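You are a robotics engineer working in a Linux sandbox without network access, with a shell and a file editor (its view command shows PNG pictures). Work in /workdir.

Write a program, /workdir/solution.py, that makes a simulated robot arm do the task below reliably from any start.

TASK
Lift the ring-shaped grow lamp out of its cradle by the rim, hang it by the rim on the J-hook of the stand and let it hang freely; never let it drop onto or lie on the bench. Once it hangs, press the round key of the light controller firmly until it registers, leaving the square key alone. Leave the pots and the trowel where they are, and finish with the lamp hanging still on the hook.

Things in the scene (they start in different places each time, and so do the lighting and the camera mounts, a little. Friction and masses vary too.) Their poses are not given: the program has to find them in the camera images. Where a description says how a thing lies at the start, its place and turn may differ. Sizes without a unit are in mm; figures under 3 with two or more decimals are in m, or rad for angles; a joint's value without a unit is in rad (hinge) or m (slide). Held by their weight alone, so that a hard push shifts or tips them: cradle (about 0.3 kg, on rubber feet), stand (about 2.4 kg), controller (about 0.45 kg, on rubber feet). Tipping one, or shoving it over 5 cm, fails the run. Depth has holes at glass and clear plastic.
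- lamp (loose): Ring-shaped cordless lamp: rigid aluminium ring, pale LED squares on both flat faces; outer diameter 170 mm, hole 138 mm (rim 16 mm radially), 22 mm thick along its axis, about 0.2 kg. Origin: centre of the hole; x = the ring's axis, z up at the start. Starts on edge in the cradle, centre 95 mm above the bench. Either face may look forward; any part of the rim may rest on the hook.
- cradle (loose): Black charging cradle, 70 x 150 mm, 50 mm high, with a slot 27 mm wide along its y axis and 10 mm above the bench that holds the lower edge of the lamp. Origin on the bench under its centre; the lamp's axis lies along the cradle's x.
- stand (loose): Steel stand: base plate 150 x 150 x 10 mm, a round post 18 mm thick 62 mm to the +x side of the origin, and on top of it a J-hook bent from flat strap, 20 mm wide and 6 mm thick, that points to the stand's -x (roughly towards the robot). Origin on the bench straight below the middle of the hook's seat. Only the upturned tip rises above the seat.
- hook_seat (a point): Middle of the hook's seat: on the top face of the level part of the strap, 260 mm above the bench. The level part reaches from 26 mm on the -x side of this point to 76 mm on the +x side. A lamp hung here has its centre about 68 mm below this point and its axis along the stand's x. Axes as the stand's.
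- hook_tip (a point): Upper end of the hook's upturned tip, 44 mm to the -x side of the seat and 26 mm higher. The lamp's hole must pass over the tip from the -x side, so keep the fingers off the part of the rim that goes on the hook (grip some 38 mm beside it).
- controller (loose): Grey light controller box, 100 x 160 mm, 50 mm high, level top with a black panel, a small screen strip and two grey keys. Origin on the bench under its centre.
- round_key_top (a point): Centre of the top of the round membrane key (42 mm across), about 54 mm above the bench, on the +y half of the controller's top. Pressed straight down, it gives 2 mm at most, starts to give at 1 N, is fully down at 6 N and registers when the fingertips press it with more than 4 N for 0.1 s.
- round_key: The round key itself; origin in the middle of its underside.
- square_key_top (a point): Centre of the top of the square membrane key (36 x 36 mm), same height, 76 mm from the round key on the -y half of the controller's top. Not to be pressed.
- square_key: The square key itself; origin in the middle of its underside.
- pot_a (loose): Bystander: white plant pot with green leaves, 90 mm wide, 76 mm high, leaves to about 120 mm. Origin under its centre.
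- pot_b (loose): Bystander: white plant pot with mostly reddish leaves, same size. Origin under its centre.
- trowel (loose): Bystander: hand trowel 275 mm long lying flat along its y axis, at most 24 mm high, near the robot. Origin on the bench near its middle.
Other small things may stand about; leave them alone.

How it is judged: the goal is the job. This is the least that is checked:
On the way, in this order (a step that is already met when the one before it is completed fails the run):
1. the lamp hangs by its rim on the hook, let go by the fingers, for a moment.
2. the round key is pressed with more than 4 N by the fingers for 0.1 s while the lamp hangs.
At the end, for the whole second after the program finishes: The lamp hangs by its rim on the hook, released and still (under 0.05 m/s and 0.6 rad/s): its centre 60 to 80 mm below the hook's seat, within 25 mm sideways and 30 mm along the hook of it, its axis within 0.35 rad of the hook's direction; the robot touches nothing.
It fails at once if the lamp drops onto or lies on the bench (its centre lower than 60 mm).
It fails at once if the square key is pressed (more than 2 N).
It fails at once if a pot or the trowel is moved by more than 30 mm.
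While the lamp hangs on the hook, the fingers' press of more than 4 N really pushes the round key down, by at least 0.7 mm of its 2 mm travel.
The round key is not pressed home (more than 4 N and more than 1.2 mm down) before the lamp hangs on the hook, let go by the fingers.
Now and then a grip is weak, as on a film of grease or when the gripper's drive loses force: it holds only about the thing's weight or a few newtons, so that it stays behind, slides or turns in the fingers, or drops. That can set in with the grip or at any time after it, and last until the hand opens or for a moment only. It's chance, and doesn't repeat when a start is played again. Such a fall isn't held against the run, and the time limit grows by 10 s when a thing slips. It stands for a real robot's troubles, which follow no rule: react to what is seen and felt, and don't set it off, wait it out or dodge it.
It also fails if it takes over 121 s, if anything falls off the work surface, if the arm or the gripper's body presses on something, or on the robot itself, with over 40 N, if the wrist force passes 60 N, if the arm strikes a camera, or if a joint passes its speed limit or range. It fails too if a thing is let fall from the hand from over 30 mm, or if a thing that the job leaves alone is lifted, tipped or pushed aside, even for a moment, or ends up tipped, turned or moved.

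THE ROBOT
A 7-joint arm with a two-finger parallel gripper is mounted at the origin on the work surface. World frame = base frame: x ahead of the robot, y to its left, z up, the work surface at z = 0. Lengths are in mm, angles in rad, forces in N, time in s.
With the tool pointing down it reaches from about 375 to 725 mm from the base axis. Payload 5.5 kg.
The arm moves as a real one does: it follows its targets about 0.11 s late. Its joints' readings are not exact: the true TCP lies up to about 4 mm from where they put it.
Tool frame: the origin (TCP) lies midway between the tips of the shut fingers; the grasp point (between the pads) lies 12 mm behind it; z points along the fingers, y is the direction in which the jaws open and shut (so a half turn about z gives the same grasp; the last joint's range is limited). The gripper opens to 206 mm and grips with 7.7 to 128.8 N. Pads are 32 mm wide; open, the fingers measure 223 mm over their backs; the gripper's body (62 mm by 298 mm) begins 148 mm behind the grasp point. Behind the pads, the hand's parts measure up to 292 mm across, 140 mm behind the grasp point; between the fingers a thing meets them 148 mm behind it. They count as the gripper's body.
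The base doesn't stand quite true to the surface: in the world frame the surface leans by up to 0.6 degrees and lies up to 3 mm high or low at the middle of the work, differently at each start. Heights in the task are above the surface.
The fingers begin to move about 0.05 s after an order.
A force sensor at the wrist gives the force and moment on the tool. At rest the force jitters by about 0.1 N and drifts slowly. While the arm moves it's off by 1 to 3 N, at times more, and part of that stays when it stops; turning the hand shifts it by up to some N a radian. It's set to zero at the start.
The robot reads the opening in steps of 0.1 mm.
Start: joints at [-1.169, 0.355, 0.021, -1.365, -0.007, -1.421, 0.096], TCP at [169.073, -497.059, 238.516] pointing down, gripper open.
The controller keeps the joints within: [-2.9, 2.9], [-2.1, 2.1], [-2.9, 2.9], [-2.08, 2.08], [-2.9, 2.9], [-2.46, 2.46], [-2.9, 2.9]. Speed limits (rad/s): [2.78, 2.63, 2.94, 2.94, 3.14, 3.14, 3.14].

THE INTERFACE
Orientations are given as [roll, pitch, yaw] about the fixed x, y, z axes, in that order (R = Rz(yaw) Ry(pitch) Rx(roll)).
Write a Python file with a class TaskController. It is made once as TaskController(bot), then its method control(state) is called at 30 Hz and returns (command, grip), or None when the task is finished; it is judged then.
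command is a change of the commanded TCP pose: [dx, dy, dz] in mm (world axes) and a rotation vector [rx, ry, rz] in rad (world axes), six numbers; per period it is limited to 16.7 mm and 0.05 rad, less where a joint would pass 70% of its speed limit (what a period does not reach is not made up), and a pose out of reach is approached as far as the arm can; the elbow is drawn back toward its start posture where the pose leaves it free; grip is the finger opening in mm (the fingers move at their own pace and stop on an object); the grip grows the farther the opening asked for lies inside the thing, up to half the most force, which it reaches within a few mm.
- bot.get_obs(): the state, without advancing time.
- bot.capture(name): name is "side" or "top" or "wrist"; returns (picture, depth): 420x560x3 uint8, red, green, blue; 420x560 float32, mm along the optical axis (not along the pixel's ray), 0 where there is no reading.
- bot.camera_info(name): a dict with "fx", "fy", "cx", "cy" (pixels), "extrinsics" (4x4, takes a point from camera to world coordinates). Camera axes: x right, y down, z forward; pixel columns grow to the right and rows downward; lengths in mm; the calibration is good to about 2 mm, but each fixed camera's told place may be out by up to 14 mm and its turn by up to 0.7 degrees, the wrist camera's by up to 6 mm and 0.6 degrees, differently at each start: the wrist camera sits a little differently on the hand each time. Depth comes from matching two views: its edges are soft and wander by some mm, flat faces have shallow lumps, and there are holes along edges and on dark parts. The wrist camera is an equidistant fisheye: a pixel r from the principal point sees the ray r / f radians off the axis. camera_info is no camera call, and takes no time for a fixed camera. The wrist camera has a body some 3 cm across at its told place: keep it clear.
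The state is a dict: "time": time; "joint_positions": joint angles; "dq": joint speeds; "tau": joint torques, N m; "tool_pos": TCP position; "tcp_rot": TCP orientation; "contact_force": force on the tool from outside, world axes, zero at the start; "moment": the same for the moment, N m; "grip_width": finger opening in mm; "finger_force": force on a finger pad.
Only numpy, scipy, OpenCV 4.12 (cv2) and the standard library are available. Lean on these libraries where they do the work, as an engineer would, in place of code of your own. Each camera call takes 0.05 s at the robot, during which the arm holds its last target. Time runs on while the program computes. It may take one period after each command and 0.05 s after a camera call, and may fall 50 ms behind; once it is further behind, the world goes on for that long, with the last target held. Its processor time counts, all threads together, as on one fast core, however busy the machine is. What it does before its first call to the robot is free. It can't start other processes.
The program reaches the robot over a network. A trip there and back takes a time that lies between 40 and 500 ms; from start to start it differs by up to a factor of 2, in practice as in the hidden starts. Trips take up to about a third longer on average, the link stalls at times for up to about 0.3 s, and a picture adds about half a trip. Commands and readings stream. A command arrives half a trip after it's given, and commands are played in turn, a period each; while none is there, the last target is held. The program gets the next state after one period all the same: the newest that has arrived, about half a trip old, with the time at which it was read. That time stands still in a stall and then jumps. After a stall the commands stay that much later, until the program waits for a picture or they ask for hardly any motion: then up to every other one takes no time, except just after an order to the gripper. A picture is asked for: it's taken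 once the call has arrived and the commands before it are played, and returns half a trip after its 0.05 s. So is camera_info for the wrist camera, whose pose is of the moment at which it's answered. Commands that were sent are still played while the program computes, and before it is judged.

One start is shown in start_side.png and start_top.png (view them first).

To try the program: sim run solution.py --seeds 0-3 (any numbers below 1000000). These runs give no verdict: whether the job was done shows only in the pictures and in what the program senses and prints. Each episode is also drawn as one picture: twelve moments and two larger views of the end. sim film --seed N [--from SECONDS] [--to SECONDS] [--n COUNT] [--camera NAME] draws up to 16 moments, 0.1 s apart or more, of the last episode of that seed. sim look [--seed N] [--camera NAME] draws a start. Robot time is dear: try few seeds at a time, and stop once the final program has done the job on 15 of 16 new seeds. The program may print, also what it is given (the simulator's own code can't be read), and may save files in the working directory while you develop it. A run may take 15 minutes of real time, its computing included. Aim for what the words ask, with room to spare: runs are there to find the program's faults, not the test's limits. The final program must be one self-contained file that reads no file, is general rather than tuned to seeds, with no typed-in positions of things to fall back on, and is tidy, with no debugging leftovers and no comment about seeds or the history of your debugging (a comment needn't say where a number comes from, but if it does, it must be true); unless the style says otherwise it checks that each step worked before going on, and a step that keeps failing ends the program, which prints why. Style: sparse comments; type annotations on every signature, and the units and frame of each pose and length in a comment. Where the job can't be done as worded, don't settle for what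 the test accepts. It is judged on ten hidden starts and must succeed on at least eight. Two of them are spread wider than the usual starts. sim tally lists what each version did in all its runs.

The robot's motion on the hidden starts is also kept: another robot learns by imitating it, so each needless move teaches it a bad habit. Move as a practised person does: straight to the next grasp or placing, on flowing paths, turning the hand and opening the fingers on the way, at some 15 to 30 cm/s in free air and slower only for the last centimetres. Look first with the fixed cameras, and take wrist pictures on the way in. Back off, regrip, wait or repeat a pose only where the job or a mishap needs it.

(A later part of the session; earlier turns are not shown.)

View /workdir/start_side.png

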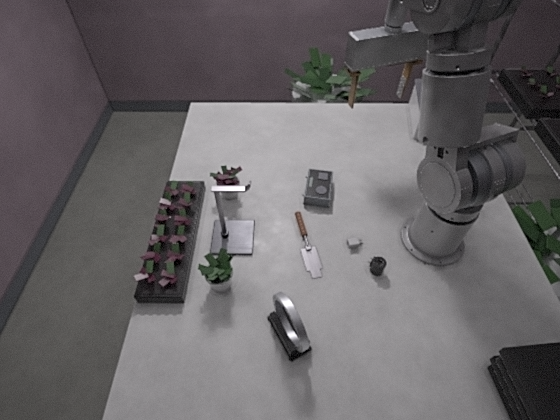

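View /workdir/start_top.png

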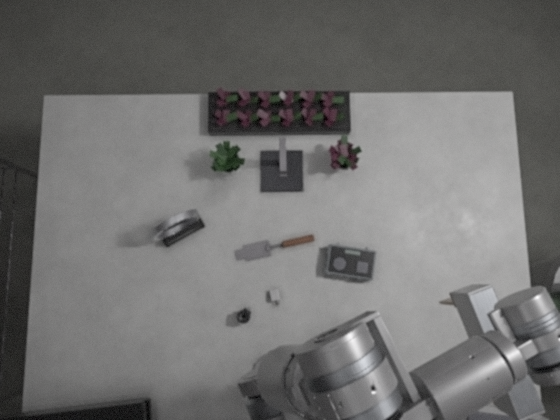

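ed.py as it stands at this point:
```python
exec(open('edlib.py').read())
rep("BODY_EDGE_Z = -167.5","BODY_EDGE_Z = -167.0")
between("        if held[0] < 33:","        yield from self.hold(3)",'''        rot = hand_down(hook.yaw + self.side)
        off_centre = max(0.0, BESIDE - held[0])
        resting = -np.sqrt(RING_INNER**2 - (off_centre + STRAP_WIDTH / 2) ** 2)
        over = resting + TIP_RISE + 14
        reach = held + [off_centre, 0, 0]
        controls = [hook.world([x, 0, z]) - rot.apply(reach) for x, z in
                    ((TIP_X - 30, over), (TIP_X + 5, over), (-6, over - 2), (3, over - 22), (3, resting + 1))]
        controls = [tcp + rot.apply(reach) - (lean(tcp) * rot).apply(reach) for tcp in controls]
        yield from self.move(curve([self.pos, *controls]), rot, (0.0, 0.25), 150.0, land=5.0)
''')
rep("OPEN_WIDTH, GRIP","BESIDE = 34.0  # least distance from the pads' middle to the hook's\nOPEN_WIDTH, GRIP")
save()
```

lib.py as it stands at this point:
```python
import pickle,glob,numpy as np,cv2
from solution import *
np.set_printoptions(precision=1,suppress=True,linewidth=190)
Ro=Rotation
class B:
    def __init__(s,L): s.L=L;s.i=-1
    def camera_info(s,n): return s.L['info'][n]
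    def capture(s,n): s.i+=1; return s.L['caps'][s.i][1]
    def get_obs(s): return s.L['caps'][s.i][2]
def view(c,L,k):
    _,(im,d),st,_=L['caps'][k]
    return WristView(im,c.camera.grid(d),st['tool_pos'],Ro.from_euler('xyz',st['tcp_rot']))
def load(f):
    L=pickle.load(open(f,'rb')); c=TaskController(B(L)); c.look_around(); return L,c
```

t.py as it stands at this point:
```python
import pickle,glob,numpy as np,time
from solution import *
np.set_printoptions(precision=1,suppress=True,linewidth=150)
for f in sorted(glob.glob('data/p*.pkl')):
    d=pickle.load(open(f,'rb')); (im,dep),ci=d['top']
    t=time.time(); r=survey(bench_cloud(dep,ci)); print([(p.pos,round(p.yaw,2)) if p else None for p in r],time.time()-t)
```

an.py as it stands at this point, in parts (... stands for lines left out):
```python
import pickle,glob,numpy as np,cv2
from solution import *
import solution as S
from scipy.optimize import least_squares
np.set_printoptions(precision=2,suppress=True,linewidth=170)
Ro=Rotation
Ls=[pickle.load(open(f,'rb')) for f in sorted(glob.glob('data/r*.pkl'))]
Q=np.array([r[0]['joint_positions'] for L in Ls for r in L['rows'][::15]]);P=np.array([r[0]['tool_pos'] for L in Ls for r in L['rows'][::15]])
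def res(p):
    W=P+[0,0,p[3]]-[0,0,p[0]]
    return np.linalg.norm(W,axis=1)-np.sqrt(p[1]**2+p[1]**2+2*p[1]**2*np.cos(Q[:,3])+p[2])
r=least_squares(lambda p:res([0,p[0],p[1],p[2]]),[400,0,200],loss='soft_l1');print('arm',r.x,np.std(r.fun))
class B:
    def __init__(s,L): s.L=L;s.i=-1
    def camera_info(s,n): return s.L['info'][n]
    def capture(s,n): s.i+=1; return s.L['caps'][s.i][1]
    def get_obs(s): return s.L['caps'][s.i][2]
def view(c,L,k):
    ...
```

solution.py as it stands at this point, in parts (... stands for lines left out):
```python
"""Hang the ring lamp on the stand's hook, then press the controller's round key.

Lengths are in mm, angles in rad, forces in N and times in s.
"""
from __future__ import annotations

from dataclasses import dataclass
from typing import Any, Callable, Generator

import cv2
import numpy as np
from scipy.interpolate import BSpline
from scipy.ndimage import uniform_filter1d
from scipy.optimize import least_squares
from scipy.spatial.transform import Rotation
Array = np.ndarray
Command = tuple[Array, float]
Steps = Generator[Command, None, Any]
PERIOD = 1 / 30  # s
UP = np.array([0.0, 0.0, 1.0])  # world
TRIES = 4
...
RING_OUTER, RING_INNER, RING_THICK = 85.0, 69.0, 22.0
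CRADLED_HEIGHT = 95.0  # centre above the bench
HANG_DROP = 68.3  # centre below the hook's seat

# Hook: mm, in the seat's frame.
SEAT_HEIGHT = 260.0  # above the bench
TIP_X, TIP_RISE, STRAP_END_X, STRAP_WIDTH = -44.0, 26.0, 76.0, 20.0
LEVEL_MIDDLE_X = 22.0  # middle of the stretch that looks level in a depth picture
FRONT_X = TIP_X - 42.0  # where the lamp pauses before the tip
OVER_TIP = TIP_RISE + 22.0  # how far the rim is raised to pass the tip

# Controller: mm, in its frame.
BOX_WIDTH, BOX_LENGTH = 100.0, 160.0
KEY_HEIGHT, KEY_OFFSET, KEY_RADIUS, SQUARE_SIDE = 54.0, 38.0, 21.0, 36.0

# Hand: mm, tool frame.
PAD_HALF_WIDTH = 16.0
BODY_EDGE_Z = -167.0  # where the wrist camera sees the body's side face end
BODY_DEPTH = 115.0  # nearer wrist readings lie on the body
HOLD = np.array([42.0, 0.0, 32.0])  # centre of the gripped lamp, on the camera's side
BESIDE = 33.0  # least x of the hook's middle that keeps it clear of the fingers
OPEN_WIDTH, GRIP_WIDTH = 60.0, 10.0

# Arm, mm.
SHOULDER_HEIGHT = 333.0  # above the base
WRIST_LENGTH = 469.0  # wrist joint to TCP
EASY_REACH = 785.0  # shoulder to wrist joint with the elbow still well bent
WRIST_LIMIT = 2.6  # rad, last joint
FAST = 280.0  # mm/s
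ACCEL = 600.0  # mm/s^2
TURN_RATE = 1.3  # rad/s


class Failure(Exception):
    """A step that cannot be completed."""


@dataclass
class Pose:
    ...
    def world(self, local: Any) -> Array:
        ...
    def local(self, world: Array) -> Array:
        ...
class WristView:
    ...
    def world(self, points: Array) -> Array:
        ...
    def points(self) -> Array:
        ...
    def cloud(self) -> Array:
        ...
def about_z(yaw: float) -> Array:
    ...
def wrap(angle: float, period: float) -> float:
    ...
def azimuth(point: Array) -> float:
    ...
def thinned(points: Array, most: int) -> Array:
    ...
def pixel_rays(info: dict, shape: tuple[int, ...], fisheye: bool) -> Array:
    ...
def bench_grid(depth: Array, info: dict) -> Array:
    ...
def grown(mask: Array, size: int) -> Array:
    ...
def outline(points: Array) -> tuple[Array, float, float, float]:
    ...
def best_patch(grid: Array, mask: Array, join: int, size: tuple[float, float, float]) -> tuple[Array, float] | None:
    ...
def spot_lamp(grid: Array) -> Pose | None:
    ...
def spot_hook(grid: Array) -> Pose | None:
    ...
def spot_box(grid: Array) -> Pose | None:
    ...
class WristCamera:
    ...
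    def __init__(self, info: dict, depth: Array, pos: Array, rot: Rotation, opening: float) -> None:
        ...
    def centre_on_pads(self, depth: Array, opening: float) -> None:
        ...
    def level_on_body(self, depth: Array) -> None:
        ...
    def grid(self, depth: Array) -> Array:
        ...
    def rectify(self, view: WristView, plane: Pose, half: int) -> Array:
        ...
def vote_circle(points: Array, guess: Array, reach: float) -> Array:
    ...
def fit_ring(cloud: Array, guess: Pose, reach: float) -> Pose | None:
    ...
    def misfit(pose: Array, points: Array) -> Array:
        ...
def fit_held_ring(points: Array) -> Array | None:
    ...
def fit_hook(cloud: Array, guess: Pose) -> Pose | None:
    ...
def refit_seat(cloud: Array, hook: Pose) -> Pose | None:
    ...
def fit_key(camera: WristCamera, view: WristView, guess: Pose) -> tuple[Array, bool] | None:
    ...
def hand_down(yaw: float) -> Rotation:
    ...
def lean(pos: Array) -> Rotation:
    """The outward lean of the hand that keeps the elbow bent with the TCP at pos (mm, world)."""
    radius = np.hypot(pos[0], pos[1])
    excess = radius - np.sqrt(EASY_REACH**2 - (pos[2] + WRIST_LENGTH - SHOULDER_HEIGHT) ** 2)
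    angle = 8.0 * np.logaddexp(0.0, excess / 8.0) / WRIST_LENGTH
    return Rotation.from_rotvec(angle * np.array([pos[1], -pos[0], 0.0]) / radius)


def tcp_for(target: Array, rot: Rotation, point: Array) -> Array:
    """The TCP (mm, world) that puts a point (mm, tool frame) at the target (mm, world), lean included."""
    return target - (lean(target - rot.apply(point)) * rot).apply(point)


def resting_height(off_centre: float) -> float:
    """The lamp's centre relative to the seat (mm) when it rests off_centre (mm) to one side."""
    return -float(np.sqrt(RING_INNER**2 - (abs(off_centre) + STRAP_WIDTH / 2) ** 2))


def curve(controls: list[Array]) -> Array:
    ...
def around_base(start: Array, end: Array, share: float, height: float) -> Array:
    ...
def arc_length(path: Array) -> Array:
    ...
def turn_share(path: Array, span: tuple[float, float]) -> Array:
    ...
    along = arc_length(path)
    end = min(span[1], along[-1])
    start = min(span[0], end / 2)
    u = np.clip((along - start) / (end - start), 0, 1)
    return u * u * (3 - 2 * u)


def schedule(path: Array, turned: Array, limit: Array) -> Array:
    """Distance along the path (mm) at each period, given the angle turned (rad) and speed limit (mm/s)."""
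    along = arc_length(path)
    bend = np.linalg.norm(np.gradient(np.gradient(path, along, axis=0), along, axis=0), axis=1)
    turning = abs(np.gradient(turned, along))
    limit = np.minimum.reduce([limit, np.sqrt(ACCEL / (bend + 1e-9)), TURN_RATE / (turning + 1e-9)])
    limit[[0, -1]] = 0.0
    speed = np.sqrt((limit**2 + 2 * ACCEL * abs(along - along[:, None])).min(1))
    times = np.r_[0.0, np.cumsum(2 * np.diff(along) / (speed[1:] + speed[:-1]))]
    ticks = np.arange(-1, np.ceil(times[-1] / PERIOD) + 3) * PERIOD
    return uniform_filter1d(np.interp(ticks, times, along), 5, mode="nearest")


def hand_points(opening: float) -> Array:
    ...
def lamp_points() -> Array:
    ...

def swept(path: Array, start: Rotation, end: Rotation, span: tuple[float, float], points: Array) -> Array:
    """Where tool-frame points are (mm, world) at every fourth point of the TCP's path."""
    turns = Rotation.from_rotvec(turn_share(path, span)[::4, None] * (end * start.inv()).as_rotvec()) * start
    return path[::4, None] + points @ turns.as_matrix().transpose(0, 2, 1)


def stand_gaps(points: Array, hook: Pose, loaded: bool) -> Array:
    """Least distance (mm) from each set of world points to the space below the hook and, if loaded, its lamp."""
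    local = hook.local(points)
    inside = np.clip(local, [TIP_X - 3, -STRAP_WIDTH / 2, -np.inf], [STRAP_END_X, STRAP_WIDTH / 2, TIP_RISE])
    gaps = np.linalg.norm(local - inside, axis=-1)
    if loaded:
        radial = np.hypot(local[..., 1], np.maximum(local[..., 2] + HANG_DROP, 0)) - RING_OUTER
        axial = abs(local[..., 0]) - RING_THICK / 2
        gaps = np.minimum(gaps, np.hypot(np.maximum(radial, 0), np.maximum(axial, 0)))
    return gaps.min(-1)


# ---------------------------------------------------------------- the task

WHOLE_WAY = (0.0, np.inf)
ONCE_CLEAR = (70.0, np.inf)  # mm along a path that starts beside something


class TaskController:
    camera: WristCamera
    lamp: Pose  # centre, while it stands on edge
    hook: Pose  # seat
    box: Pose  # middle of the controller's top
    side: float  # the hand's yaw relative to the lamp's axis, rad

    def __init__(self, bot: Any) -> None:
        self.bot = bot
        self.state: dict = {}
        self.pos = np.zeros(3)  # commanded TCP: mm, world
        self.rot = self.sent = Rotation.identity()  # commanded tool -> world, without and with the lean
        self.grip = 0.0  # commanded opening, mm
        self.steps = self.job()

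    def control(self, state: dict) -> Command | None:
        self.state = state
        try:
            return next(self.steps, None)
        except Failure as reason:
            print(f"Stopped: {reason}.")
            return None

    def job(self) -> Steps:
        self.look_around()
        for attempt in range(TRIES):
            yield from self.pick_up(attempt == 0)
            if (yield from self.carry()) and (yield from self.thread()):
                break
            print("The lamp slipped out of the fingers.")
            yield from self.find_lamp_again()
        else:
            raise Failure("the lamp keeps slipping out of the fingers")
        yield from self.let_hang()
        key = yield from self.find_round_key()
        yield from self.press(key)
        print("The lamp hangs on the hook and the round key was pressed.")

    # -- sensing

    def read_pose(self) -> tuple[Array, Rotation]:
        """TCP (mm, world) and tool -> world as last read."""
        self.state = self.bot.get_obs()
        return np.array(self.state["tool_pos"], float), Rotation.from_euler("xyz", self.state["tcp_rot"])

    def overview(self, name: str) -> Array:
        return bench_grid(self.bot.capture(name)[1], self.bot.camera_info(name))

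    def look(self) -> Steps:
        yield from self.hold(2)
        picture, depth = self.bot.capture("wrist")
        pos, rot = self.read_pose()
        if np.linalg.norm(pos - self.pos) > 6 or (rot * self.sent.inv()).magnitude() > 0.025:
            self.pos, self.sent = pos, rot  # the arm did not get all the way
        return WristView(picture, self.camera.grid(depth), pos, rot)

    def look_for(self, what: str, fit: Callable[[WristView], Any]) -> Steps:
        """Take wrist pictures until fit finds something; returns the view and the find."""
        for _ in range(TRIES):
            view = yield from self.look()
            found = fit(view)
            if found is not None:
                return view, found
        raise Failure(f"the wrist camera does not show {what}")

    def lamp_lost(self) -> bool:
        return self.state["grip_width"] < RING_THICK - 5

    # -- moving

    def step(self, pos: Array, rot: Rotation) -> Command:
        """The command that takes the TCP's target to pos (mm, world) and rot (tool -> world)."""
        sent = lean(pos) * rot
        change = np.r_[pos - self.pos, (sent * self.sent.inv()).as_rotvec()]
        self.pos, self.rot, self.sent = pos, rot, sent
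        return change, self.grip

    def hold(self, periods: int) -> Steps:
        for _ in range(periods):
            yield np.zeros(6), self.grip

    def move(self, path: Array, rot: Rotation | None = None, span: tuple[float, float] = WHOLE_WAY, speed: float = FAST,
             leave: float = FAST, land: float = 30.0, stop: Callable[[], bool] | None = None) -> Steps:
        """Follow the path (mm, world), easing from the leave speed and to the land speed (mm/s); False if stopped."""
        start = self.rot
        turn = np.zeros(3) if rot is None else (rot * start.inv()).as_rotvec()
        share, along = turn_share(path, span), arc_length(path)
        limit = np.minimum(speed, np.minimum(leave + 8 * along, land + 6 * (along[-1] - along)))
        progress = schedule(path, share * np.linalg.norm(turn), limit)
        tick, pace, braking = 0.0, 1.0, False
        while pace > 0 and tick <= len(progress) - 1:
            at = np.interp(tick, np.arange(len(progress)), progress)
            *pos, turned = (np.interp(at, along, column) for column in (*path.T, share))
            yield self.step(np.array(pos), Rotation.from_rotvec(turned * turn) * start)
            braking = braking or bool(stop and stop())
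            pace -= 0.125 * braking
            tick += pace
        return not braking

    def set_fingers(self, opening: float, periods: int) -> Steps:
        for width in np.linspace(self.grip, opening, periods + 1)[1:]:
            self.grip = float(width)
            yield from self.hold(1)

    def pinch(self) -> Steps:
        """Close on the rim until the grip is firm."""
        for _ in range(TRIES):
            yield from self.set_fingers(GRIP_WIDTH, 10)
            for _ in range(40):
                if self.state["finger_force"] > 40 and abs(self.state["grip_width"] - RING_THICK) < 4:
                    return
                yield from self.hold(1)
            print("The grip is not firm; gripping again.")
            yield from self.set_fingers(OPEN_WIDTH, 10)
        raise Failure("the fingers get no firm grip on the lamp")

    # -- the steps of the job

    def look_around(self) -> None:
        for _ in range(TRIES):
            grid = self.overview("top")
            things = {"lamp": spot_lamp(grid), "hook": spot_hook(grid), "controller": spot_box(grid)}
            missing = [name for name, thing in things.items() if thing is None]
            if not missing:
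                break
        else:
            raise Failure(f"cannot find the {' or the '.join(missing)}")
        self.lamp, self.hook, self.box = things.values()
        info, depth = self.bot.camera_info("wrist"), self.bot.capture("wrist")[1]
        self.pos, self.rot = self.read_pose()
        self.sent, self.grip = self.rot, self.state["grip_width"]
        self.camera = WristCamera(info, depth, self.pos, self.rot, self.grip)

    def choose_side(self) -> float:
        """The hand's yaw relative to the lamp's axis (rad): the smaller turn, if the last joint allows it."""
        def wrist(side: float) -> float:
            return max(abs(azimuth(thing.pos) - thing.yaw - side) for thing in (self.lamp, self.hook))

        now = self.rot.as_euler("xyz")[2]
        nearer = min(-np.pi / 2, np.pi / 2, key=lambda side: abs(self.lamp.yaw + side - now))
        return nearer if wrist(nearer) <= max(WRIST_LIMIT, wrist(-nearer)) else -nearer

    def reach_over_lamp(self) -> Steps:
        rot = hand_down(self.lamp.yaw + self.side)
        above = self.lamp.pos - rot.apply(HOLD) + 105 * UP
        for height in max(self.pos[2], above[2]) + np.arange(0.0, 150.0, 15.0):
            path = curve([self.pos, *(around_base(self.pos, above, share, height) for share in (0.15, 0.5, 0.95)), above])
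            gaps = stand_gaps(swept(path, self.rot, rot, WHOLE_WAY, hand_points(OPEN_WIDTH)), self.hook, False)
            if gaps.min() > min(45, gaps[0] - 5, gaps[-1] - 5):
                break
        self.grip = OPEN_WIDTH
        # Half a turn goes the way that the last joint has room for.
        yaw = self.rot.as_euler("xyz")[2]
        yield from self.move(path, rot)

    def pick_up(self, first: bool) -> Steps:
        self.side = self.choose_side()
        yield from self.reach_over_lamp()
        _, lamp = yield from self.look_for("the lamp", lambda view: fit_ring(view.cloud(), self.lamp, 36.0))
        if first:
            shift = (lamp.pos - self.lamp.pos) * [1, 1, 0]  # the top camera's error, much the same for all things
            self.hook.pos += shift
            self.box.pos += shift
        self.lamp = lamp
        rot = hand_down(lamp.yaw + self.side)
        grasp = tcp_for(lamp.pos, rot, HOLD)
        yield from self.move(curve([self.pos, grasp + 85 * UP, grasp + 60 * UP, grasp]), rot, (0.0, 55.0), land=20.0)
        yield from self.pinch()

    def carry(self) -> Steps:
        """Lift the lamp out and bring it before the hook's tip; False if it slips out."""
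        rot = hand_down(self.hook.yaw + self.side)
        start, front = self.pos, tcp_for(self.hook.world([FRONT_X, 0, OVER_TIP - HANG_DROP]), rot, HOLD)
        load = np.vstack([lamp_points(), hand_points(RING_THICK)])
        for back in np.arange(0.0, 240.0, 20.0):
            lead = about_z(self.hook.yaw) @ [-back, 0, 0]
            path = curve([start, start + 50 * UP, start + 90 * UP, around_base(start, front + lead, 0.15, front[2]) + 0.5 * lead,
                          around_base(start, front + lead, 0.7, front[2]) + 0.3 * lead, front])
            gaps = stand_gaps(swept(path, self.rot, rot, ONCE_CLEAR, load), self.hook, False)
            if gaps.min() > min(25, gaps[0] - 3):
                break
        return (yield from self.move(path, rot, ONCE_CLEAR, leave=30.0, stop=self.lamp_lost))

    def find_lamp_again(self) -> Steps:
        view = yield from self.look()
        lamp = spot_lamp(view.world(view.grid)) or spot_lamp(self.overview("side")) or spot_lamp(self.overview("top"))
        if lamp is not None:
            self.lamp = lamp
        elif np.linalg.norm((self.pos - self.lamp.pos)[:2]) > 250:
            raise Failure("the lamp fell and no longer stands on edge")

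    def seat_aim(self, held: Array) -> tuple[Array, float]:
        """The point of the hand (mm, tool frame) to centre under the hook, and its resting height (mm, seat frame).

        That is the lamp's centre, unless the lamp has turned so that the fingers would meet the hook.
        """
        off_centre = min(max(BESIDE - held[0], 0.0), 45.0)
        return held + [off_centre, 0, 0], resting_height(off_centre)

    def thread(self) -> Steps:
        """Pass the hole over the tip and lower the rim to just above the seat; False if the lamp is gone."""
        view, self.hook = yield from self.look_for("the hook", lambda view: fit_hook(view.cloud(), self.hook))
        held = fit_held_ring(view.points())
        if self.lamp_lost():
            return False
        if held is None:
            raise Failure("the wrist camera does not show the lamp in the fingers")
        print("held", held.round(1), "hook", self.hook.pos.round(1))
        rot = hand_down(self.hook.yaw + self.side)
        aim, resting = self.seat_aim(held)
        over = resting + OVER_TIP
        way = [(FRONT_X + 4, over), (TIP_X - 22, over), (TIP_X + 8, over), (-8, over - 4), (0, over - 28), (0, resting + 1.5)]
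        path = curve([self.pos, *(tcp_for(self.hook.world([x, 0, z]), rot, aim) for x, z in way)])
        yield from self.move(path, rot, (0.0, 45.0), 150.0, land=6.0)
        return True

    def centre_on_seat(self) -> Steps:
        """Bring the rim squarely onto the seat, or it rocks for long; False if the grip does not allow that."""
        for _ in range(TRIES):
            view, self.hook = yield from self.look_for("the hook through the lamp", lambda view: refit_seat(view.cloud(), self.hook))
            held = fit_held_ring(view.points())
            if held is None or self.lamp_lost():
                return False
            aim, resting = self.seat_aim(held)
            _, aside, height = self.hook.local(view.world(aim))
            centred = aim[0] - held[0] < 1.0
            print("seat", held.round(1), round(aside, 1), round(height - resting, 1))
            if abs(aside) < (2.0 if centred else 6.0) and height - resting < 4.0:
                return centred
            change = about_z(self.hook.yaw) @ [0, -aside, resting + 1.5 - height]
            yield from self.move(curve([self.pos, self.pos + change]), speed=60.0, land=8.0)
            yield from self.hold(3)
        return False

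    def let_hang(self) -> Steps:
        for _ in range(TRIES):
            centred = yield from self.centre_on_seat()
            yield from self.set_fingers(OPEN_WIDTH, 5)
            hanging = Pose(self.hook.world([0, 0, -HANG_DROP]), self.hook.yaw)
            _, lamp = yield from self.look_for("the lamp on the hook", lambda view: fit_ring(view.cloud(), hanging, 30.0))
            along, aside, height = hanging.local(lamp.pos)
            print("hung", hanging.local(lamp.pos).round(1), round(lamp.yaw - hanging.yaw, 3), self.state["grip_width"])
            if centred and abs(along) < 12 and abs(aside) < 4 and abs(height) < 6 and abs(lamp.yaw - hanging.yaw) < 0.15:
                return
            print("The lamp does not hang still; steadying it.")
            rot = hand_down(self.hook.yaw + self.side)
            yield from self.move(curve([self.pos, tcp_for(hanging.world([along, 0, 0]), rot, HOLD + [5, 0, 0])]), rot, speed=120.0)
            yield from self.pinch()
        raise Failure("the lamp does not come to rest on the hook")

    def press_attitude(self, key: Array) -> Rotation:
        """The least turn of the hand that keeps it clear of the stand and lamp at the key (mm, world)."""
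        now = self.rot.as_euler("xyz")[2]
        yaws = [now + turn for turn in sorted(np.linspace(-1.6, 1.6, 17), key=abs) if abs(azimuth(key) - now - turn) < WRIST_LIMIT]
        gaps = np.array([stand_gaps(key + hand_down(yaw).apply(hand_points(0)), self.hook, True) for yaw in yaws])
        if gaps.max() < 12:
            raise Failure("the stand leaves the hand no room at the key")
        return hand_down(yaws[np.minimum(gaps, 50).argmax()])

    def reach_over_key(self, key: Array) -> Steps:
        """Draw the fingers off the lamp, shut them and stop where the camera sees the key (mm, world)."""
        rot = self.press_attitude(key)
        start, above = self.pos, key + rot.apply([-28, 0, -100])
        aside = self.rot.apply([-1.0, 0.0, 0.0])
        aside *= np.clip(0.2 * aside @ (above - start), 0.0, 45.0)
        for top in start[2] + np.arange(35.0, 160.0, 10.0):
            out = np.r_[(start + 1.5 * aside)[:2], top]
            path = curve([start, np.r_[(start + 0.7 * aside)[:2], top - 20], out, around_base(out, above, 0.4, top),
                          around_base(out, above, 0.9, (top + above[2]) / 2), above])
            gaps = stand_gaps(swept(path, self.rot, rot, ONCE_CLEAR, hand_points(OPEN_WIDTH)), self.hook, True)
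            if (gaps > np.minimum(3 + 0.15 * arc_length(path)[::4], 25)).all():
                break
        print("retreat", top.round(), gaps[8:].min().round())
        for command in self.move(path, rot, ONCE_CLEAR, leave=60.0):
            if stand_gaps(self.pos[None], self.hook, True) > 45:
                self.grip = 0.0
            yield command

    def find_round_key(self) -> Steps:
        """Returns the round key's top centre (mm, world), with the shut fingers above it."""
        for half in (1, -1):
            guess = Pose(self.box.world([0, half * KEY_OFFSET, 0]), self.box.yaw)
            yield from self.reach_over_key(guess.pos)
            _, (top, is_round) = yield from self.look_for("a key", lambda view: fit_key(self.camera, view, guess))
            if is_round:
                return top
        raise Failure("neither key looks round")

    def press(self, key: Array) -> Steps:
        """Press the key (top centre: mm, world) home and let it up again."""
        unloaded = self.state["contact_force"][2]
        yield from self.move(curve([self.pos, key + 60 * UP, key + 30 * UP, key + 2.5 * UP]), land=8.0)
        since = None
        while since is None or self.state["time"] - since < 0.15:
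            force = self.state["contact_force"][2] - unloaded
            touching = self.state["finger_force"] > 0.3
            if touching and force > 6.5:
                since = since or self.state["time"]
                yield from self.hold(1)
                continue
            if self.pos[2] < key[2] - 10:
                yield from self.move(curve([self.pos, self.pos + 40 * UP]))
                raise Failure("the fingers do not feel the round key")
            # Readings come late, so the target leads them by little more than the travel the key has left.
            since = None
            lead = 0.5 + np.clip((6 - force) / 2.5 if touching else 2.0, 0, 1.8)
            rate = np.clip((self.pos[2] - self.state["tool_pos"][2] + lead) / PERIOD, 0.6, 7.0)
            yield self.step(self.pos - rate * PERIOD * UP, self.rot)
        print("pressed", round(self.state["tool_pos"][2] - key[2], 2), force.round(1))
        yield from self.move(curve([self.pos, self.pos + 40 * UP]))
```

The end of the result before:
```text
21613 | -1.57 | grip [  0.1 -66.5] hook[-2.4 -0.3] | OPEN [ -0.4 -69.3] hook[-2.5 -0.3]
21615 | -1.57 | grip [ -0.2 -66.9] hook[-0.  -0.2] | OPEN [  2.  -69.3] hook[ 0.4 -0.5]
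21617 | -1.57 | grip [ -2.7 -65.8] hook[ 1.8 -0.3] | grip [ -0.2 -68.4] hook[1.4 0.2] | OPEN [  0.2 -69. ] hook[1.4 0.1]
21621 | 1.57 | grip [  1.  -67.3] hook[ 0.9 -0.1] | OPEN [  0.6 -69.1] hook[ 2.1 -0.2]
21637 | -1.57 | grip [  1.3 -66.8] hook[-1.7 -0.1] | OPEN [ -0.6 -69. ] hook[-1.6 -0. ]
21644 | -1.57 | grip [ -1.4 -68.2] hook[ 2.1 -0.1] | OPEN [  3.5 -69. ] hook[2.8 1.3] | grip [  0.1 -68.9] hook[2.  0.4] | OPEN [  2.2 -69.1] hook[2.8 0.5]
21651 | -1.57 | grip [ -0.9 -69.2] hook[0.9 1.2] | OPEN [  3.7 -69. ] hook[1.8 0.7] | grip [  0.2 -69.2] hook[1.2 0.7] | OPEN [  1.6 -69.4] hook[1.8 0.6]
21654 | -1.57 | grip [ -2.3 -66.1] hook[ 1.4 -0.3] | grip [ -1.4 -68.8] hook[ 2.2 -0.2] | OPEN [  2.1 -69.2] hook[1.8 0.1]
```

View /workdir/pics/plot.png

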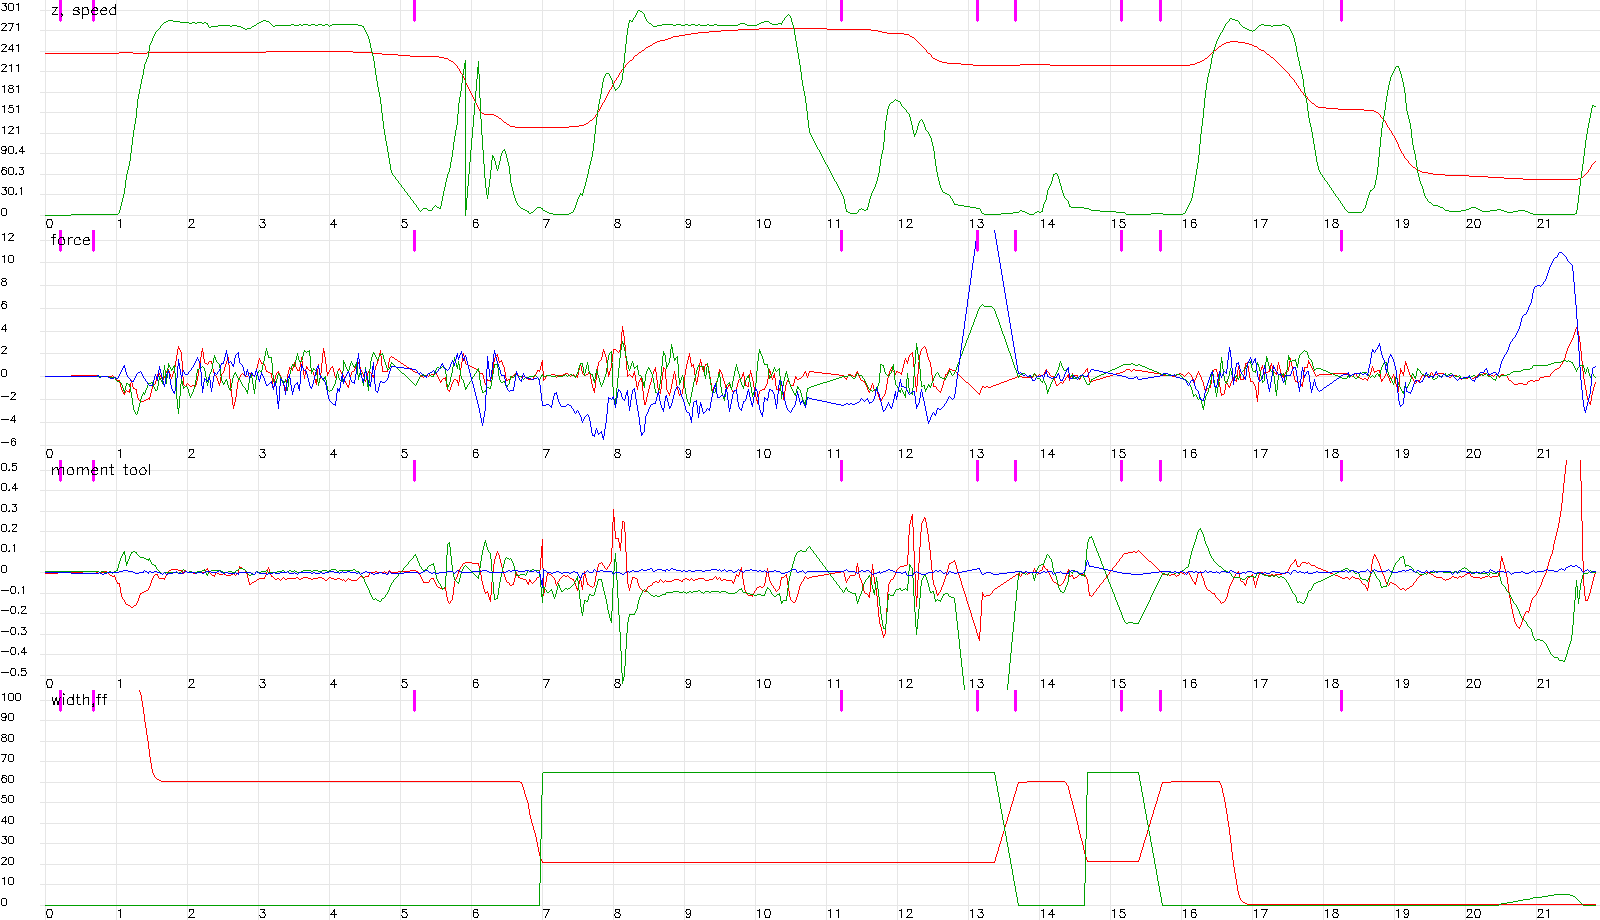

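```bash
cd /workdir; cat > ed.py <<'E'
exec(open('edlib.py').read())
rep("WRIST_LIMIT = 2.6  # rad, last joint","WRIST_LIMIT = 2.65  # rad, between the hand's yaw and its bearing from the base")
rep("from dataclasses import dataclass\n","from dataclasses import dataclass\nfrom itertools import product\n")
between("def tcp_for","def resting_height",'''def tcp_for(target: Array, yaw: float, point: Array) -> Array:
    """The TCP (mm, world) that puts a point (mm, tool frame) at the target (mm, world), lean included."""
    offset = hand_down(yaw).apply(point)
    return target - lean(target - offset).apply(offset)


def wrist_excess(pos: Array, yaw: float) -> float:
    """How far (rad) a hand at pos (mm, world) and yaw asks the last joint to turn beyond its room."""
    return max(abs(azimuth(pos) - yaw) - WRIST_LIMIT, 0.0)


def seat_aim(held: Array) -> tuple[Array, float]:
    """The point (mm, tool frame) to centre under the hook, and its resting height (mm, seat frame).

    That is the lamp's centre, held, unless the lamp has turned so that the fingers would meet the hook.
    """
    off_centre = float(np.clip(BESIDE - held[0], 0.0, 45.0))
    return held + [off_centre, 0, 0], -np.sqrt(RING_INNER**2 - (off_centre + STRAP_WIDTH / 2) ** 2)


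''')
between("def resting_height","def curve","")
between("def swept","def stand_gaps",'''def swept(path: Array, start: float, end: float, span: tuple[float, float], points: Array) -> Array:
    """Where tool-frame points are (mm, world) at every fourth point of a path turning from yaw start to end."""
    yaws = start + turn_share(path, span)[::4] * (end - start)
    downward = points * [1, -1, -1]
    return np.array([Pose(pos, yaw).world(downward) for pos, yaw in zip(path[::4], yaws)])


''')
between("class TaskController",None,'''class TaskController:
    camera: WristCamera
    lamp: Pose  # centre, while it stands on edge
    hook: Pose  # seat
    box: Pose  # middle of the controller's top
    pick_side: float  # the hand's yaw relative to the lamp's axis, rad
    hang_side: float  # the hand's yaw relative to the hook, rad

    def __init__(self, bot: Any) -> None:
        self.bot = bot
        self.state: dict = {}
        self.pos = np.zeros(3)  # commanded TCP: mm, world
        self.yaw = 0.0  # commanded heading of the tool's x axis: rad, world, not wrapped
        self.rot = Rotation.identity()  # commanded tool -> world, lean included
        self.grip = 0.0  # commanded opening, mm
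        self.steps = self.job()

    def control(self, state: dict) -> Command | None:
        self.state = state
        try:
            return next(self.steps, None)
        except Failure as reason:
            print(f"Stopped: {reason}.")
            return None

    def job(self) -> Steps:
        self.look_around()
        for attempt in range(TRIES):
            yield from self.pick_up(attempt == 0)
            if (yield from self.carry()) and (yield from self.thread()):
                break
            print("The lamp slipped out of the fingers.")
            yield from self.find_lamp_again()
        else:
            raise Failure("the lamp keeps slipping out of the fingers")
        yield from self.let_hang()
        key = yield from self.find_round_key()
        yield from self.press(key)

    # -- sensing

    def read_pose(self) -> tuple[Array, Rotation]:
        """TCP (mm, world) and tool -> world as last read."""
        self.state = self.bot.get_obs()
        return np.array(self.state["tool_pos"], float), Rotation.from_euler("xyz", self.state["tcp_rot"])

    def overview(self, name: str) -> Array:
        return bench_grid(self.bot.capture(name)[1], self.bot.camera_info(name))

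    def look(self) -> Steps:
        """Take a wrist picture; returns the WristView."""
        yield from self.hold(2)
        picture, depth = self.bot.capture("wrist")
        pos, rot = self.read_pose()
        if np.linalg.norm(pos - self.pos) > 7 or (rot * self.rot.inv()).magnitude() > 0.03:
            self.pos, self.rot = pos, rot  # the arm did not get all the way
            self.yaw += wrap(self.state["tcp_rot"][2] - self.yaw, 2 * np.pi)
        return WristView(picture, self.camera.grid(depth), pos, rot)

    def look_for(self, what: str, fit: Callable[[WristView], Any]) -> Steps:
        """Take wrist pictures until fit finds something; returns the view and the find."""
        for _ in range(TRIES):
            view = yield from self.look()
            found = fit(view)
            if found is not None:
                return view, found
        raise Failure(f"the wrist camera does not show {what}")

    def lamp_lost(self) -> bool:
        return self.state["grip_width"] < RING_THICK - 5

    def lost_or_bumped(self) -> bool:
        return self.lamp_lost() or np.hypot(*self.state["moment"][:2]) > BUMP_MOMENT

    # -- moving

    def step(self, pos: Array, yaw: float) -> Command:
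        """The command that takes the TCP's target to pos (mm, world) and yaw (rad)."""
        rot = lean(pos) * hand_down(yaw)
        change = np.r_[pos - self.pos, (rot * self.rot.inv()).as_rotvec()]
        self.pos, self.yaw, self.rot = pos, yaw, rot
        return change, self.grip

    def hold(self, periods: int) -> Steps:
        for _ in range(periods):
            yield np.zeros(6), self.grip

    def move(self, path: Array, yaw: float, span: tuple[float, float] = WHOLE_WAY, speed: float = FAST,
             leave: float = FAST, land: float = 30.0, stop: Callable[[], bool] | None = None) -> Steps:
        """Follow the path (mm, world) and turn to yaw, easing from the leave to the land speed (mm/s).

        Returns None, or the state in which stop made it brake.
        """
        along = arc_length(path)
        yaws = self.yaw + turn_share(path, span) * (yaw - self.yaw)
        limit = np.minimum(speed, np.minimum(leave + 8 * along, land + 6 * (along[-1] - along)))
        progress = schedule(path, yaws, limit)
        tick, pace, stopped = 0.0, 1.0, None
        while pace > 0 and tick <= len(progress) - 1:
            at = np.interp(tick, np.arange(len(progress)), progress)
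            *pos, heading = (np.interp(at, along, column) for column in (*path.T, yaws))
            yield self.step(np.array(pos), heading)
            if stopped is None and stop and stop():
                stopped = self.state
            if stopped is not None:
                pace -= 0.125 if self.lamp_lost() else 0.5
            tick += pace
        return stopped

    def set_fingers(self, opening: float, periods: int) -> Steps:
        """Ramp the fingers to the opening (mm)."""
        for width in np.linspace(self.grip, opening, periods + 1)[1:]:
            self.grip = float(width)
            yield from self.hold(1)

    def pinch(self) -> Steps:
        """Close on the rim until the grip is firm."""
        for _ in range(TRIES):
            yield from self.set_fingers(GRIP_WIDTH, 10)
            for _ in range(30):
                if self.state["finger_force"] > 40 and abs(self.state["grip_width"] - RING_THICK) < 4:
                    return
                yield from self.hold(1)
            print("The grip is not firm; gripping again.")
            yield from self.set_fingers(OPEN_WIDTH, 10)
        raise Failure("the fingers get no firm grip on the lamp")

    # -- fetching the lamp

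    def look_around(self) -> None:
        for name in ("top", "top", "side", "side"):
            grid = self.overview(name)
            things = {"lamp": spot_lamp(grid), "hook": spot_hook(grid), "controller": spot_box(grid)}
            missing = [what for what, thing in things.items() if thing is None]
            if not missing:
                break
        else:
            raise Failure(f"cannot find the {' or the '.join(missing)}")
        self.lamp, self.hook, self.box = things.values()
        info, depth = self.bot.camera_info("wrist"), self.bot.capture("wrist")[1]
        self.pos, self.rot = self.read_pose()
        self.yaw, self.grip = self.state["tcp_rot"][2], self.state["grip_width"]
        self.camera = WristCamera(info, depth, self.pos, self.rot, self.grip)

    def before_tip(self, yaw: float) -> Array:
        """The TCP (mm, world) with the gripped lamp ready to pass over the tip."""
        return tcp_for(self.hook.world([FRONT_X, 0, OVER_TIP - HANG_DROP]), yaw, HOLD)

    def choose_sides(self) -> None:
        """Either half turn of the hand will do: take the least turning that the last joint has room for."""
        def cost(sides: tuple[float, float]) -> float:
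            pick, hang = self.lamp.yaw + sides[0], self.hook.yaw + sides[1]
            excess = wrist_excess(tcp_for(self.lamp.pos, pick, HOLD), pick) + wrist_excess(self.before_tip(hang), hang)
            return abs(pick - self.yaw) + 2 * abs(hang - pick) + 200 * excess

        self.pick_side, self.hang_side = min(product((-np.pi / 2, np.pi / 2), repeat=2), key=cost)

    def reach_over_lamp(self) -> Steps:
        yaw = self.lamp.yaw + self.pick_side
        above = tcp_for(self.lamp.pos, yaw, HOLD) + 105 * UP
        for height in max(self.pos[2], above[2]) + np.arange(0.0, 150.0, 15.0):
            path = curve([self.pos, *(around_base(self.pos, above, share, height) for share in (0.15, 0.5, 0.95)), above])
            gaps = stand_gaps(swept(path, self.yaw, yaw, WHOLE_WAY, hand_points(OPEN_WIDTH)), self.hook, False)
            if gaps.min() > min(45, gaps[0] - 5, gaps[-1] - 5):
                break
        self.grip = OPEN_WIDTH
        yield from self.move(path, yaw)

    def pick_up(self, first: bool) -> Steps:
        self.choose_sides()
        yield from self.reach_over_lamp()
        _, lamp = yield from self.look_for("the lamp", lambda view: fit_ring(view.cloud(), self.lamp, 36.0))
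        if first:
            shift = (lamp.pos - self.lamp.pos) * [1, 1, 0]  # the fixed camera's error, much the same for all things
            self.hook.pos += shift
            self.box.pos += shift
        self.lamp = lamp
        yaw = lamp.yaw + self.pick_side
        grasp = tcp_for(lamp.pos, yaw, HOLD)
        yield from self.move(curve([self.pos, grasp + 85 * UP, grasp + 60 * UP, grasp]), yaw, (0.0, 55.0), land=20.0)
        yield from self.pinch()

    def carry(self) -> Steps:
        """Lift the lamp out and bring it before the hook's tip; returns False if it slips out."""
        yaw = self.hook.yaw + self.hang_side
        start, front = self.pos, self.before_tip(yaw)
        load = np.vstack([lamp_points(), hand_points(RING_THICK)])
        for back in np.arange(0.0, 300.0, 20.0):
            lead = about_z(self.hook.yaw) @ [-back, 0, 0]
            path = curve([start, start + 50 * UP, start + 90 * UP, around_base(start, front + lead, 0.15, front[2]) + 0.5 * lead,
                          around_base(start, front + lead, 0.7, front[2]) + 0.3 * lead, front])
            gaps = stand_gaps(swept(path, self.yaw, yaw, ONCE_CLEAR, load), self.hook, False)
            if gaps.min() > min(25, gaps[0] - 3):
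                break
        return not (yield from self.move(path, yaw, ONCE_CLEAR, leave=30.0, stop=self.lamp_lost))

    def find_lamp_again(self) -> Steps:
        view = yield from self.look()
        if fit_ring(view.cloud(), self.lamp, 20.0):
            return
        lamp = spot_lamp(view.world(view.grid)) or spot_lamp(self.overview("side")) or spot_lamp(self.overview("top"))
        if lamp is not None:
            self.lamp = lamp
        elif np.linalg.norm((self.pos - self.lamp.pos)[:2]) > 250:  # any nearer, the arm may just be hiding it
            raise Failure("the lamp fell and no longer stands on edge")

    # -- hanging it

    def thread(self) -> Steps:
        """Pass the hole over the tip and lower the rim to the seat; returns False if the lamp is gone before."""
        for _ in range(TRIES):
            view, self.hook = yield from self.look_for("the hook", lambda view: fit_hook(view.cloud(), self.hook))
            if self.lamp_lost():
                return False
            held = fit_held_ring(view.points())
            if held is None:
                continue
            yaw = self.hook.yaw + self.hang_side
            aim, resting = seat_aim(held)
            over = resting + OVER_TIP
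            way = [(FRONT_X, over), (TIP_X - 22, over), (TIP_X + 8, over), (-8, over - 4), (0, over - 28), (0, resting + SEAT_GAP)]
            front, *controls = (tcp_for(self.hook.world([x, 0, z]), yaw, aim) for x, z in way)
            if np.linalg.norm(front - self.pos) > 20:
                print("The lamp is not lined up with the tip; lining it up first.")
                controls.insert(0, front)
            stopped = yield from self.move(curve([self.pos, *controls]), yaw, (0.0, 45.0), 150.0, land=6.0, stop=self.lost_or_bumped)
            if not stopped or self.lamp_lost() or self.hook.local(stopped["tool_pos"])[0] > TIP_X + 20:
                return True
            print("The lamp bumped into the tip; backing off.")
            yield from self.move(curve([self.pos, front]), yaw, speed=120.0)
        raise Failure("the lamp does not go over the hook's tip")

    def centre_on_seat(self) -> Steps:
        """Line the rim up with the seat, or the lamp rocks for long; returns False if the grip does not allow it."""
        for _ in range(TRIES):
            if self.lamp_lost():
                break
            view, self.hook = yield from self.look_for("the hook through the lamp", lambda view: refit_seat(view.cloud(), self.hook))
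            held = fit_held_ring(view.points())
            if held is None:
                continue
            aim, resting = seat_aim(held)
            along, aside, height = self.hook.local(view.world(aim))
            squarely = aim[0] - held[0] < 1.0
            if abs(aside) < (2.0 if squarely else 6.0) and height - resting < 4.0 and abs(along) < 8.0:
                return squarely
            change = about_z(self.hook.yaw) @ [-along, -aside, resting + SEAT_GAP - height]
            yield from self.move(curve([self.pos, self.pos + change]), self.yaw, speed=60.0, land=8.0)
            yield from self.hold(3)
        return False

    def let_hang(self) -> Steps:
        for _ in range(TRIES):
            centred = yield from self.centre_on_seat()
            yield from self.set_fingers(OPEN_WIDTH, 5)
            hanging = Pose(self.hook.world([0, 0, -HANG_DROP]), self.hook.yaw)
            view, lamp = yield from self.look_for("the lamp on the hook", lambda view: fit_ring(view.cloud(), hanging, 30.0))
            self.hook = refit_seat(view.cloud(), self.hook) or self.hook
            along, aside, height = self.hook.local(lamp.pos)
            if centred and abs(along) < 12 and abs(aside) < 5 and abs(height + HANG_DROP) < 6 and abs(lamp.yaw - self.hook.yaw) < 0.15:
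                print(f"The lamp hangs {-height:.0f} mm below the seat, {aside:.1f} mm to the side and {along:.1f} mm along the hook.")
                return
            print("The lamp rocks on the hook; steadying it.")
            yaw = self.hook.yaw + self.hang_side
            grasp = tcp_for(hanging.world([along, 0, 0]), yaw, HOLD + [5, 0, 0])
            yield from self.move(curve([self.pos, np.r_[grasp[:2], (self.pos[2] + grasp[2]) / 2], grasp]), yaw, speed=120.0)
            yield from self.pinch()
        yield from self.set_fingers(OPEN_WIDTH, 5)
        raise Failure("the lamp does not come to rest on the hook")

    # -- pressing the key

    def press_yaw(self, key: Array) -> float:
        """The nearest yaw (rad) that keeps the hand clear of the stand and lamp at the key (mm, world)."""
        yaws = [yaw for yaw in self.yaw + np.array(sorted(np.linspace(-2.4, 2.4, 25), key=abs)) if not wrist_excess(key, yaw)]
        gaps = np.array([stand_gaps(key + hand_down(yaw).apply(hand_points(0)), self.hook, True) for yaw in yaws])
        if gaps.max() < 12:
            raise Failure("the stand leaves the hand no room at the key")
        return yaws[np.argmax(gaps > min(50, gaps.max() - 5))]

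    def reach_over_key(self, key: Array) -> Steps:
        """Draw the fingers off the lamp, shut them and stop where the camera sees the key (mm, world)."""
        yaw = self.press_yaw(key)
        start, above = self.pos, key + hand_down(yaw).apply([-28, 0, -100])
        aside = hand_down(self.yaw).apply([-1.0, 0.0, 0.0])
        aside *= np.clip(0.2 * aside @ (above - start), 0.0, 45.0)
        for top in start[2] + np.arange(35.0, 160.0, 10.0):
            out = np.r_[(start + 1.5 * aside)[:2], top]
            path = curve([start, np.r_[(start + 0.7 * aside)[:2], top - 20], out, around_base(out, above, 0.4, top),
                          around_base(out, above, 0.9, (top + above[2]) / 2), above])
            gaps = stand_gaps(swept(path, self.yaw, yaw, ONCE_CLEAR, hand_points(OPEN_WIDTH)), self.hook, True)
            if (gaps > np.minimum(3 + 0.15 * arc_length(path)[::4], 25)).all():
                break
        for command in self.move(path, yaw, ONCE_CLEAR, leave=60.0):
            if stand_gaps(self.pos[None], self.hook, True) > 45:
                self.grip = 0.0
            yield command

    def find_round_key(self) -> Steps:
        """Returns the round key's top centre (mm, world), with the shut fingers above it."""
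        for half in (1, -1):
            guess = Pose(self.box.world([0, half * KEY_OFFSET, 0]), self.box.yaw)
            yield from self.reach_over_key(guess.pos)
            _, (top, is_round) = yield from self.look_for("a key", lambda view: fit_key(self.camera, view, guess))
            if is_round:
                return top
        raise Failure("neither key looks round")

    def press(self, key: Array) -> Steps:
        """Press the key (top centre: mm, world) home and let it up again."""
        unloaded = self.state["contact_force"][2]
        yield from self.move(curve([self.pos, key + 60 * UP, key + 30 * UP, key + 2.5 * UP]), self.yaw, land=8.0)
        since, registered = None, False
        while not registered and self.pos[2] > key[2] - 10:
            force, on_finger = self.state["contact_force"][2] - unloaded, self.state["finger_force"]
            if force > (KEY_HOME_FORCE + 0.5 if on_finger > 2.5 else 15.0):
                since = since or self.state["time"]
                registered = self.state["time"] - since > 0.15
                yield from self.hold(1)
                continue
            # Readings come late, so the target leads them by little more than the travel the key has left.
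            since = None
            lead = 0.5 + np.clip((KEY_HOME_FORCE - force) / KEY_STIFFNESS if on_finger > 0.3 else np.inf, 0, 1.8)
            rate = np.clip((self.pos[2] - self.state["tool_pos"][2] + lead) / PERIOD, 0.6, 7.0)
            yield self.step(self.pos - rate * PERIOD * UP, self.yaw)
        yield from self.move(curve([self.pos, self.pos + 40 * UP]), self.yaw)
        if not registered:
            raise Failure("the fingers do not feel the round key")
        print(f"The round key was pressed with {force:.0f} N.")
''')
rep("OVER_TIP = TIP_RISE + 22.0  # how far the rim is raised to pass the tip\n","OVER_TIP = TIP_RISE + 22.0  # how far the rim is raised to pass the tip\nSEAT_GAP = 1.5  # left under the rim, so that the stiff arm does not press on the hook\n")
rep("54.0, 38.0, 21.0, 36.0\n","54.0, 38.0, 21.0, 36.0\nKEY_HOME_FORCE, KEY_STIFFNESS = 6.0, 2.5  # N, N/mm\n")
rep("TURN_RATE = 1.3  # rad/s\n","TURN_RATE = 1.3  # rad/s\nBUMP_MOMENT = 1.3  # N m at the wrist, above what the arm's own motion causes\n")
rep("given the angle turned (rad)","given the hand's yaw (rad)")
rep("path: Array, turned: Array","path: Array, yaws: Array"); rep("np.gradient(turned, along)","np.gradient(yaws, along)")
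save()
E
python3 ed.py
cat > an7.py <<'E'
from lib import *
import solution as S
for f in sorted(glob.glob('data/p*.pkl')):
    d=pickle.load(open(f,'rb')); o=[]
    for n in('top','side'):
        g=bench_grid(d[n][0][1],d[n][1]); o.append([spot_lamp(g),spot_hook(g),spot_box(g)])
    print('side-top',[None if b is None else ((b.pos-a.pos)[:2].round(),round(b.yaw-a.yaw,2)) for a,b in zip(*o)])
for f in sorted(glob.glob('data/r*.pkl')):
    L,c=load(f); l=fit_ring(view(c,L,2).cloud(),c.lamp,36.); sh=(l.pos-c.lamp.pos)*[1,1,0]; c.hook.pos+=sh; c.box.pos+=sh
    h=fit_hook(view(c,L,3).cloud(),c.hook); g=Pose(c.box.world([0,38,0]),c.box.yaw)
    k=fit_key(c.camera,view(c,L,len(L['caps'])-1),g) if len(L['caps'])<12 else None
    q=np.array([r[0]['joint_positions'] for r in L['rows']]); e=np.array([azimuth(r[0]['tool_pos'])-r[0]['tcp_rot'][2] for r in L['rows']]); i=abs(q[:,6]).argmax()
    mom=max(np.hypot(*r[0]['moment'][:2]) for r in L['rows'][L['caps'][3][3]:L['caps'][4][3]] if r[0]['tool_pos'][2]>240)
    print('lamp',c.lamp.local(l.pos),'%.2f'%(l.yaw-c.lamp.yaw),'hook',c.hook.local(h.pos),'%.2f'%(h.yaw-c.hook.yaw),'key',k and (g.local(k[0]),k[1]),'q7 %.2f est %.2f q4 %.2f mom %.2f'%(q[i,6],e[i],q[:,3].max(),mom))
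E
python3 an7.py
```

```text
side-top [(array([-7., 18.]), 0.04), None, (array([ 1., 18.]), 0.06)]
side-top [(array([ 1., 13.]), -0.02), (array([ 3., -0.]), 0.16), (array([ 6., 13.]), 0.01)]
side-top [(array([-8.,  3.]), -0.06), (array([-19.,  -6.]), 0.13), (array([-15.,   9.]), 0.01)]
side-top [(array([  3., -26.]), -0.02), (array([-12., -42.]), 0.15), (array([  8., -22.]), -0.11)]
side-top [(array([6., 8.]), 0.06), (array([-9., -7.]), 0.12), (array([ 1., 11.]), -0.14)]
side-top [(array([8., 6.]), -0.07), (array([ 11., -11.]), 0.14), (array([16., -3.]), 0.01)]
lamp [-10.7 -10.   -0.4] -0.05 hook [-3.7 -1.7  0.6] 0.03 key (array([-8. ,  0. ,  3.8]), True) q7 2.12 est 1.98 q4 -0.77 mom 0.67
lamp [ -1.8 -31.8  -2.2] -0.01 hook [ 0.5 13.3 -2.7] -0.02 key (array([-6. ,  7. ,  1.1]), True) q7 2.47 est 2.31 q4 -0.92 mom 0.58
lamp [ 5.5 -0.1  0.6] -0.02 hook [-6.   3.3 -0.9] 0.07 key (array([-3. ,  3. ,  1.9]), True) q7 2.54 est 2.34 q4 -0.40 mom 0.39
lamp [-7.2 11.5 -3.6] 0.07 hook [-0.7  6.7 -5. ] 0.01 key (array([-8. , -0. , -2.3]), True) q7 2.52 est 2.38 q4 -0.74 mom 0.43
lamp [-14.5 -14.5  -0.3] -0.03 hook [-3.5  5.1 -2.8] 0.04 key (array([-7. ,  7. , -2.9]), True) q7 2.67 est 2.50 q4 -0.62 mom 0.39
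lamp [-0.6 -2.9 -4.7] 0.00 hook [ -3.7 -11.   -0.1] 0.08 key (array([-12. ,   5. ,  -1.6]), True) q7 -2.06 est -2.18 q4 -0.83 mom 0.38
lamp [-7.2  4.6  0.2] 0.03 hook [ 6.  -3.4 -1. ] 0.02 key (array([-7. , -2. ,  1.8]), True) q7 2.47 est 2.30 q4 -0.20 mom 0.44
lamp [-9.2  0.3 -4.3] 0.00 hook [ -3.5 -14.1  -0.9] 0.12 key (array([-4. ,  3. ,  3.1]), True) q7 1.95 est 1.79 q4 -0.62 mom 0.43
lamp [-6.   5.5 -1.7] -0.02 hook [ 2.3  7.1 -3.8] -0.06 key (array([-10.,   3.,  -1.]), True) q7 2.09 est 1.97 q4 -1.03 mom 0.25
lamp [-17.9  -6.6  -0.8] -0.06 hook [-7.1  1.9 -4.5] 0.12 key (array([-20.,   5.,  -2.]), True) q7 1.86 est 1.73 q4 -0.72 mom 0.33
lamp [ 2.5 -5.9 -1.4] 0.02 hook [-5.2 -0.2 -1.4] -0.02 key None q7 1.79 est 1.70 q4 -0.92 mom 0.42
lamp [14.7  5.4 -5.1] -0.00 hook [-7.7  0.6 -5. ] -0.05 key None q7 2.63 est 2.46 q4 -1.02 mom 0.34
lamp [-2.9 -8.2  0.7] -0.05 hook [-0.3 -3.8  0.2] -0.04 key (array([-11. ,  -5. ,  -0.6]), True) q7 2.63 est 2.48 q4 -0.76 mom 0.45
lamp [ -5.5 -19.9  -1.4] -0.03 hook [ 1.6  7.  -0.8] -0.07 key (array([-4. ,  8. , -1.8]), True) q7 2.15 est 1.99 q4 -0.84 mom 0.35
lamp [-16.5 -10.7  -2.1] 0.05 hook [ 0.5 -4.6 -1.6] -0.03 key (array([-17. ,  -7. ,   1.5]), True) q7 2.60 est 2.43 q4 -0.77 mom 0.29
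lamp [ 7.2 -8.3 -3. ] 0.03 hook [-7.8  4.6 -8.1] -0.08 key (array([-11. ,   6. ,  -4.9]), True) q7 -2.09 est -2.16 q4 -0.78 mom 0.51
lamp [ 4.1 10.4 -0.8] -0.05 hook [-1.5  3.3 -0.2] 0.01 key (array([-10. ,  -0. ,   1.4]), True) q7 1.90 est 1.78 q4 -1.00 mom 0.36
lamp [ 15.6 -13.8   2.1] -0.03 hook [-0.1  4.6 -4.7] -0.08 key (array([-15. ,   2. ,   1.1]), True) q7 2.40 est 2.19 q4 -0.82 mom 0.42
lamp [ -7.3 -13.9   0.8] -0.03 hook [-1.9 11.6 -2.7] -0.09 key (array([-16. ,   3. ,   1.6]), True) q7 2.53 est 2.31 q4 -1.09 mom 0.43
lamp [-18.9 -21.8  -0.2] 0.02 hook [ 0.4  3.5 -2.7] 0.04 key (array([1. , 7. , 2.8]), True) q7 2.30 est 2.14 q4 -0.81 mom 0.35
```

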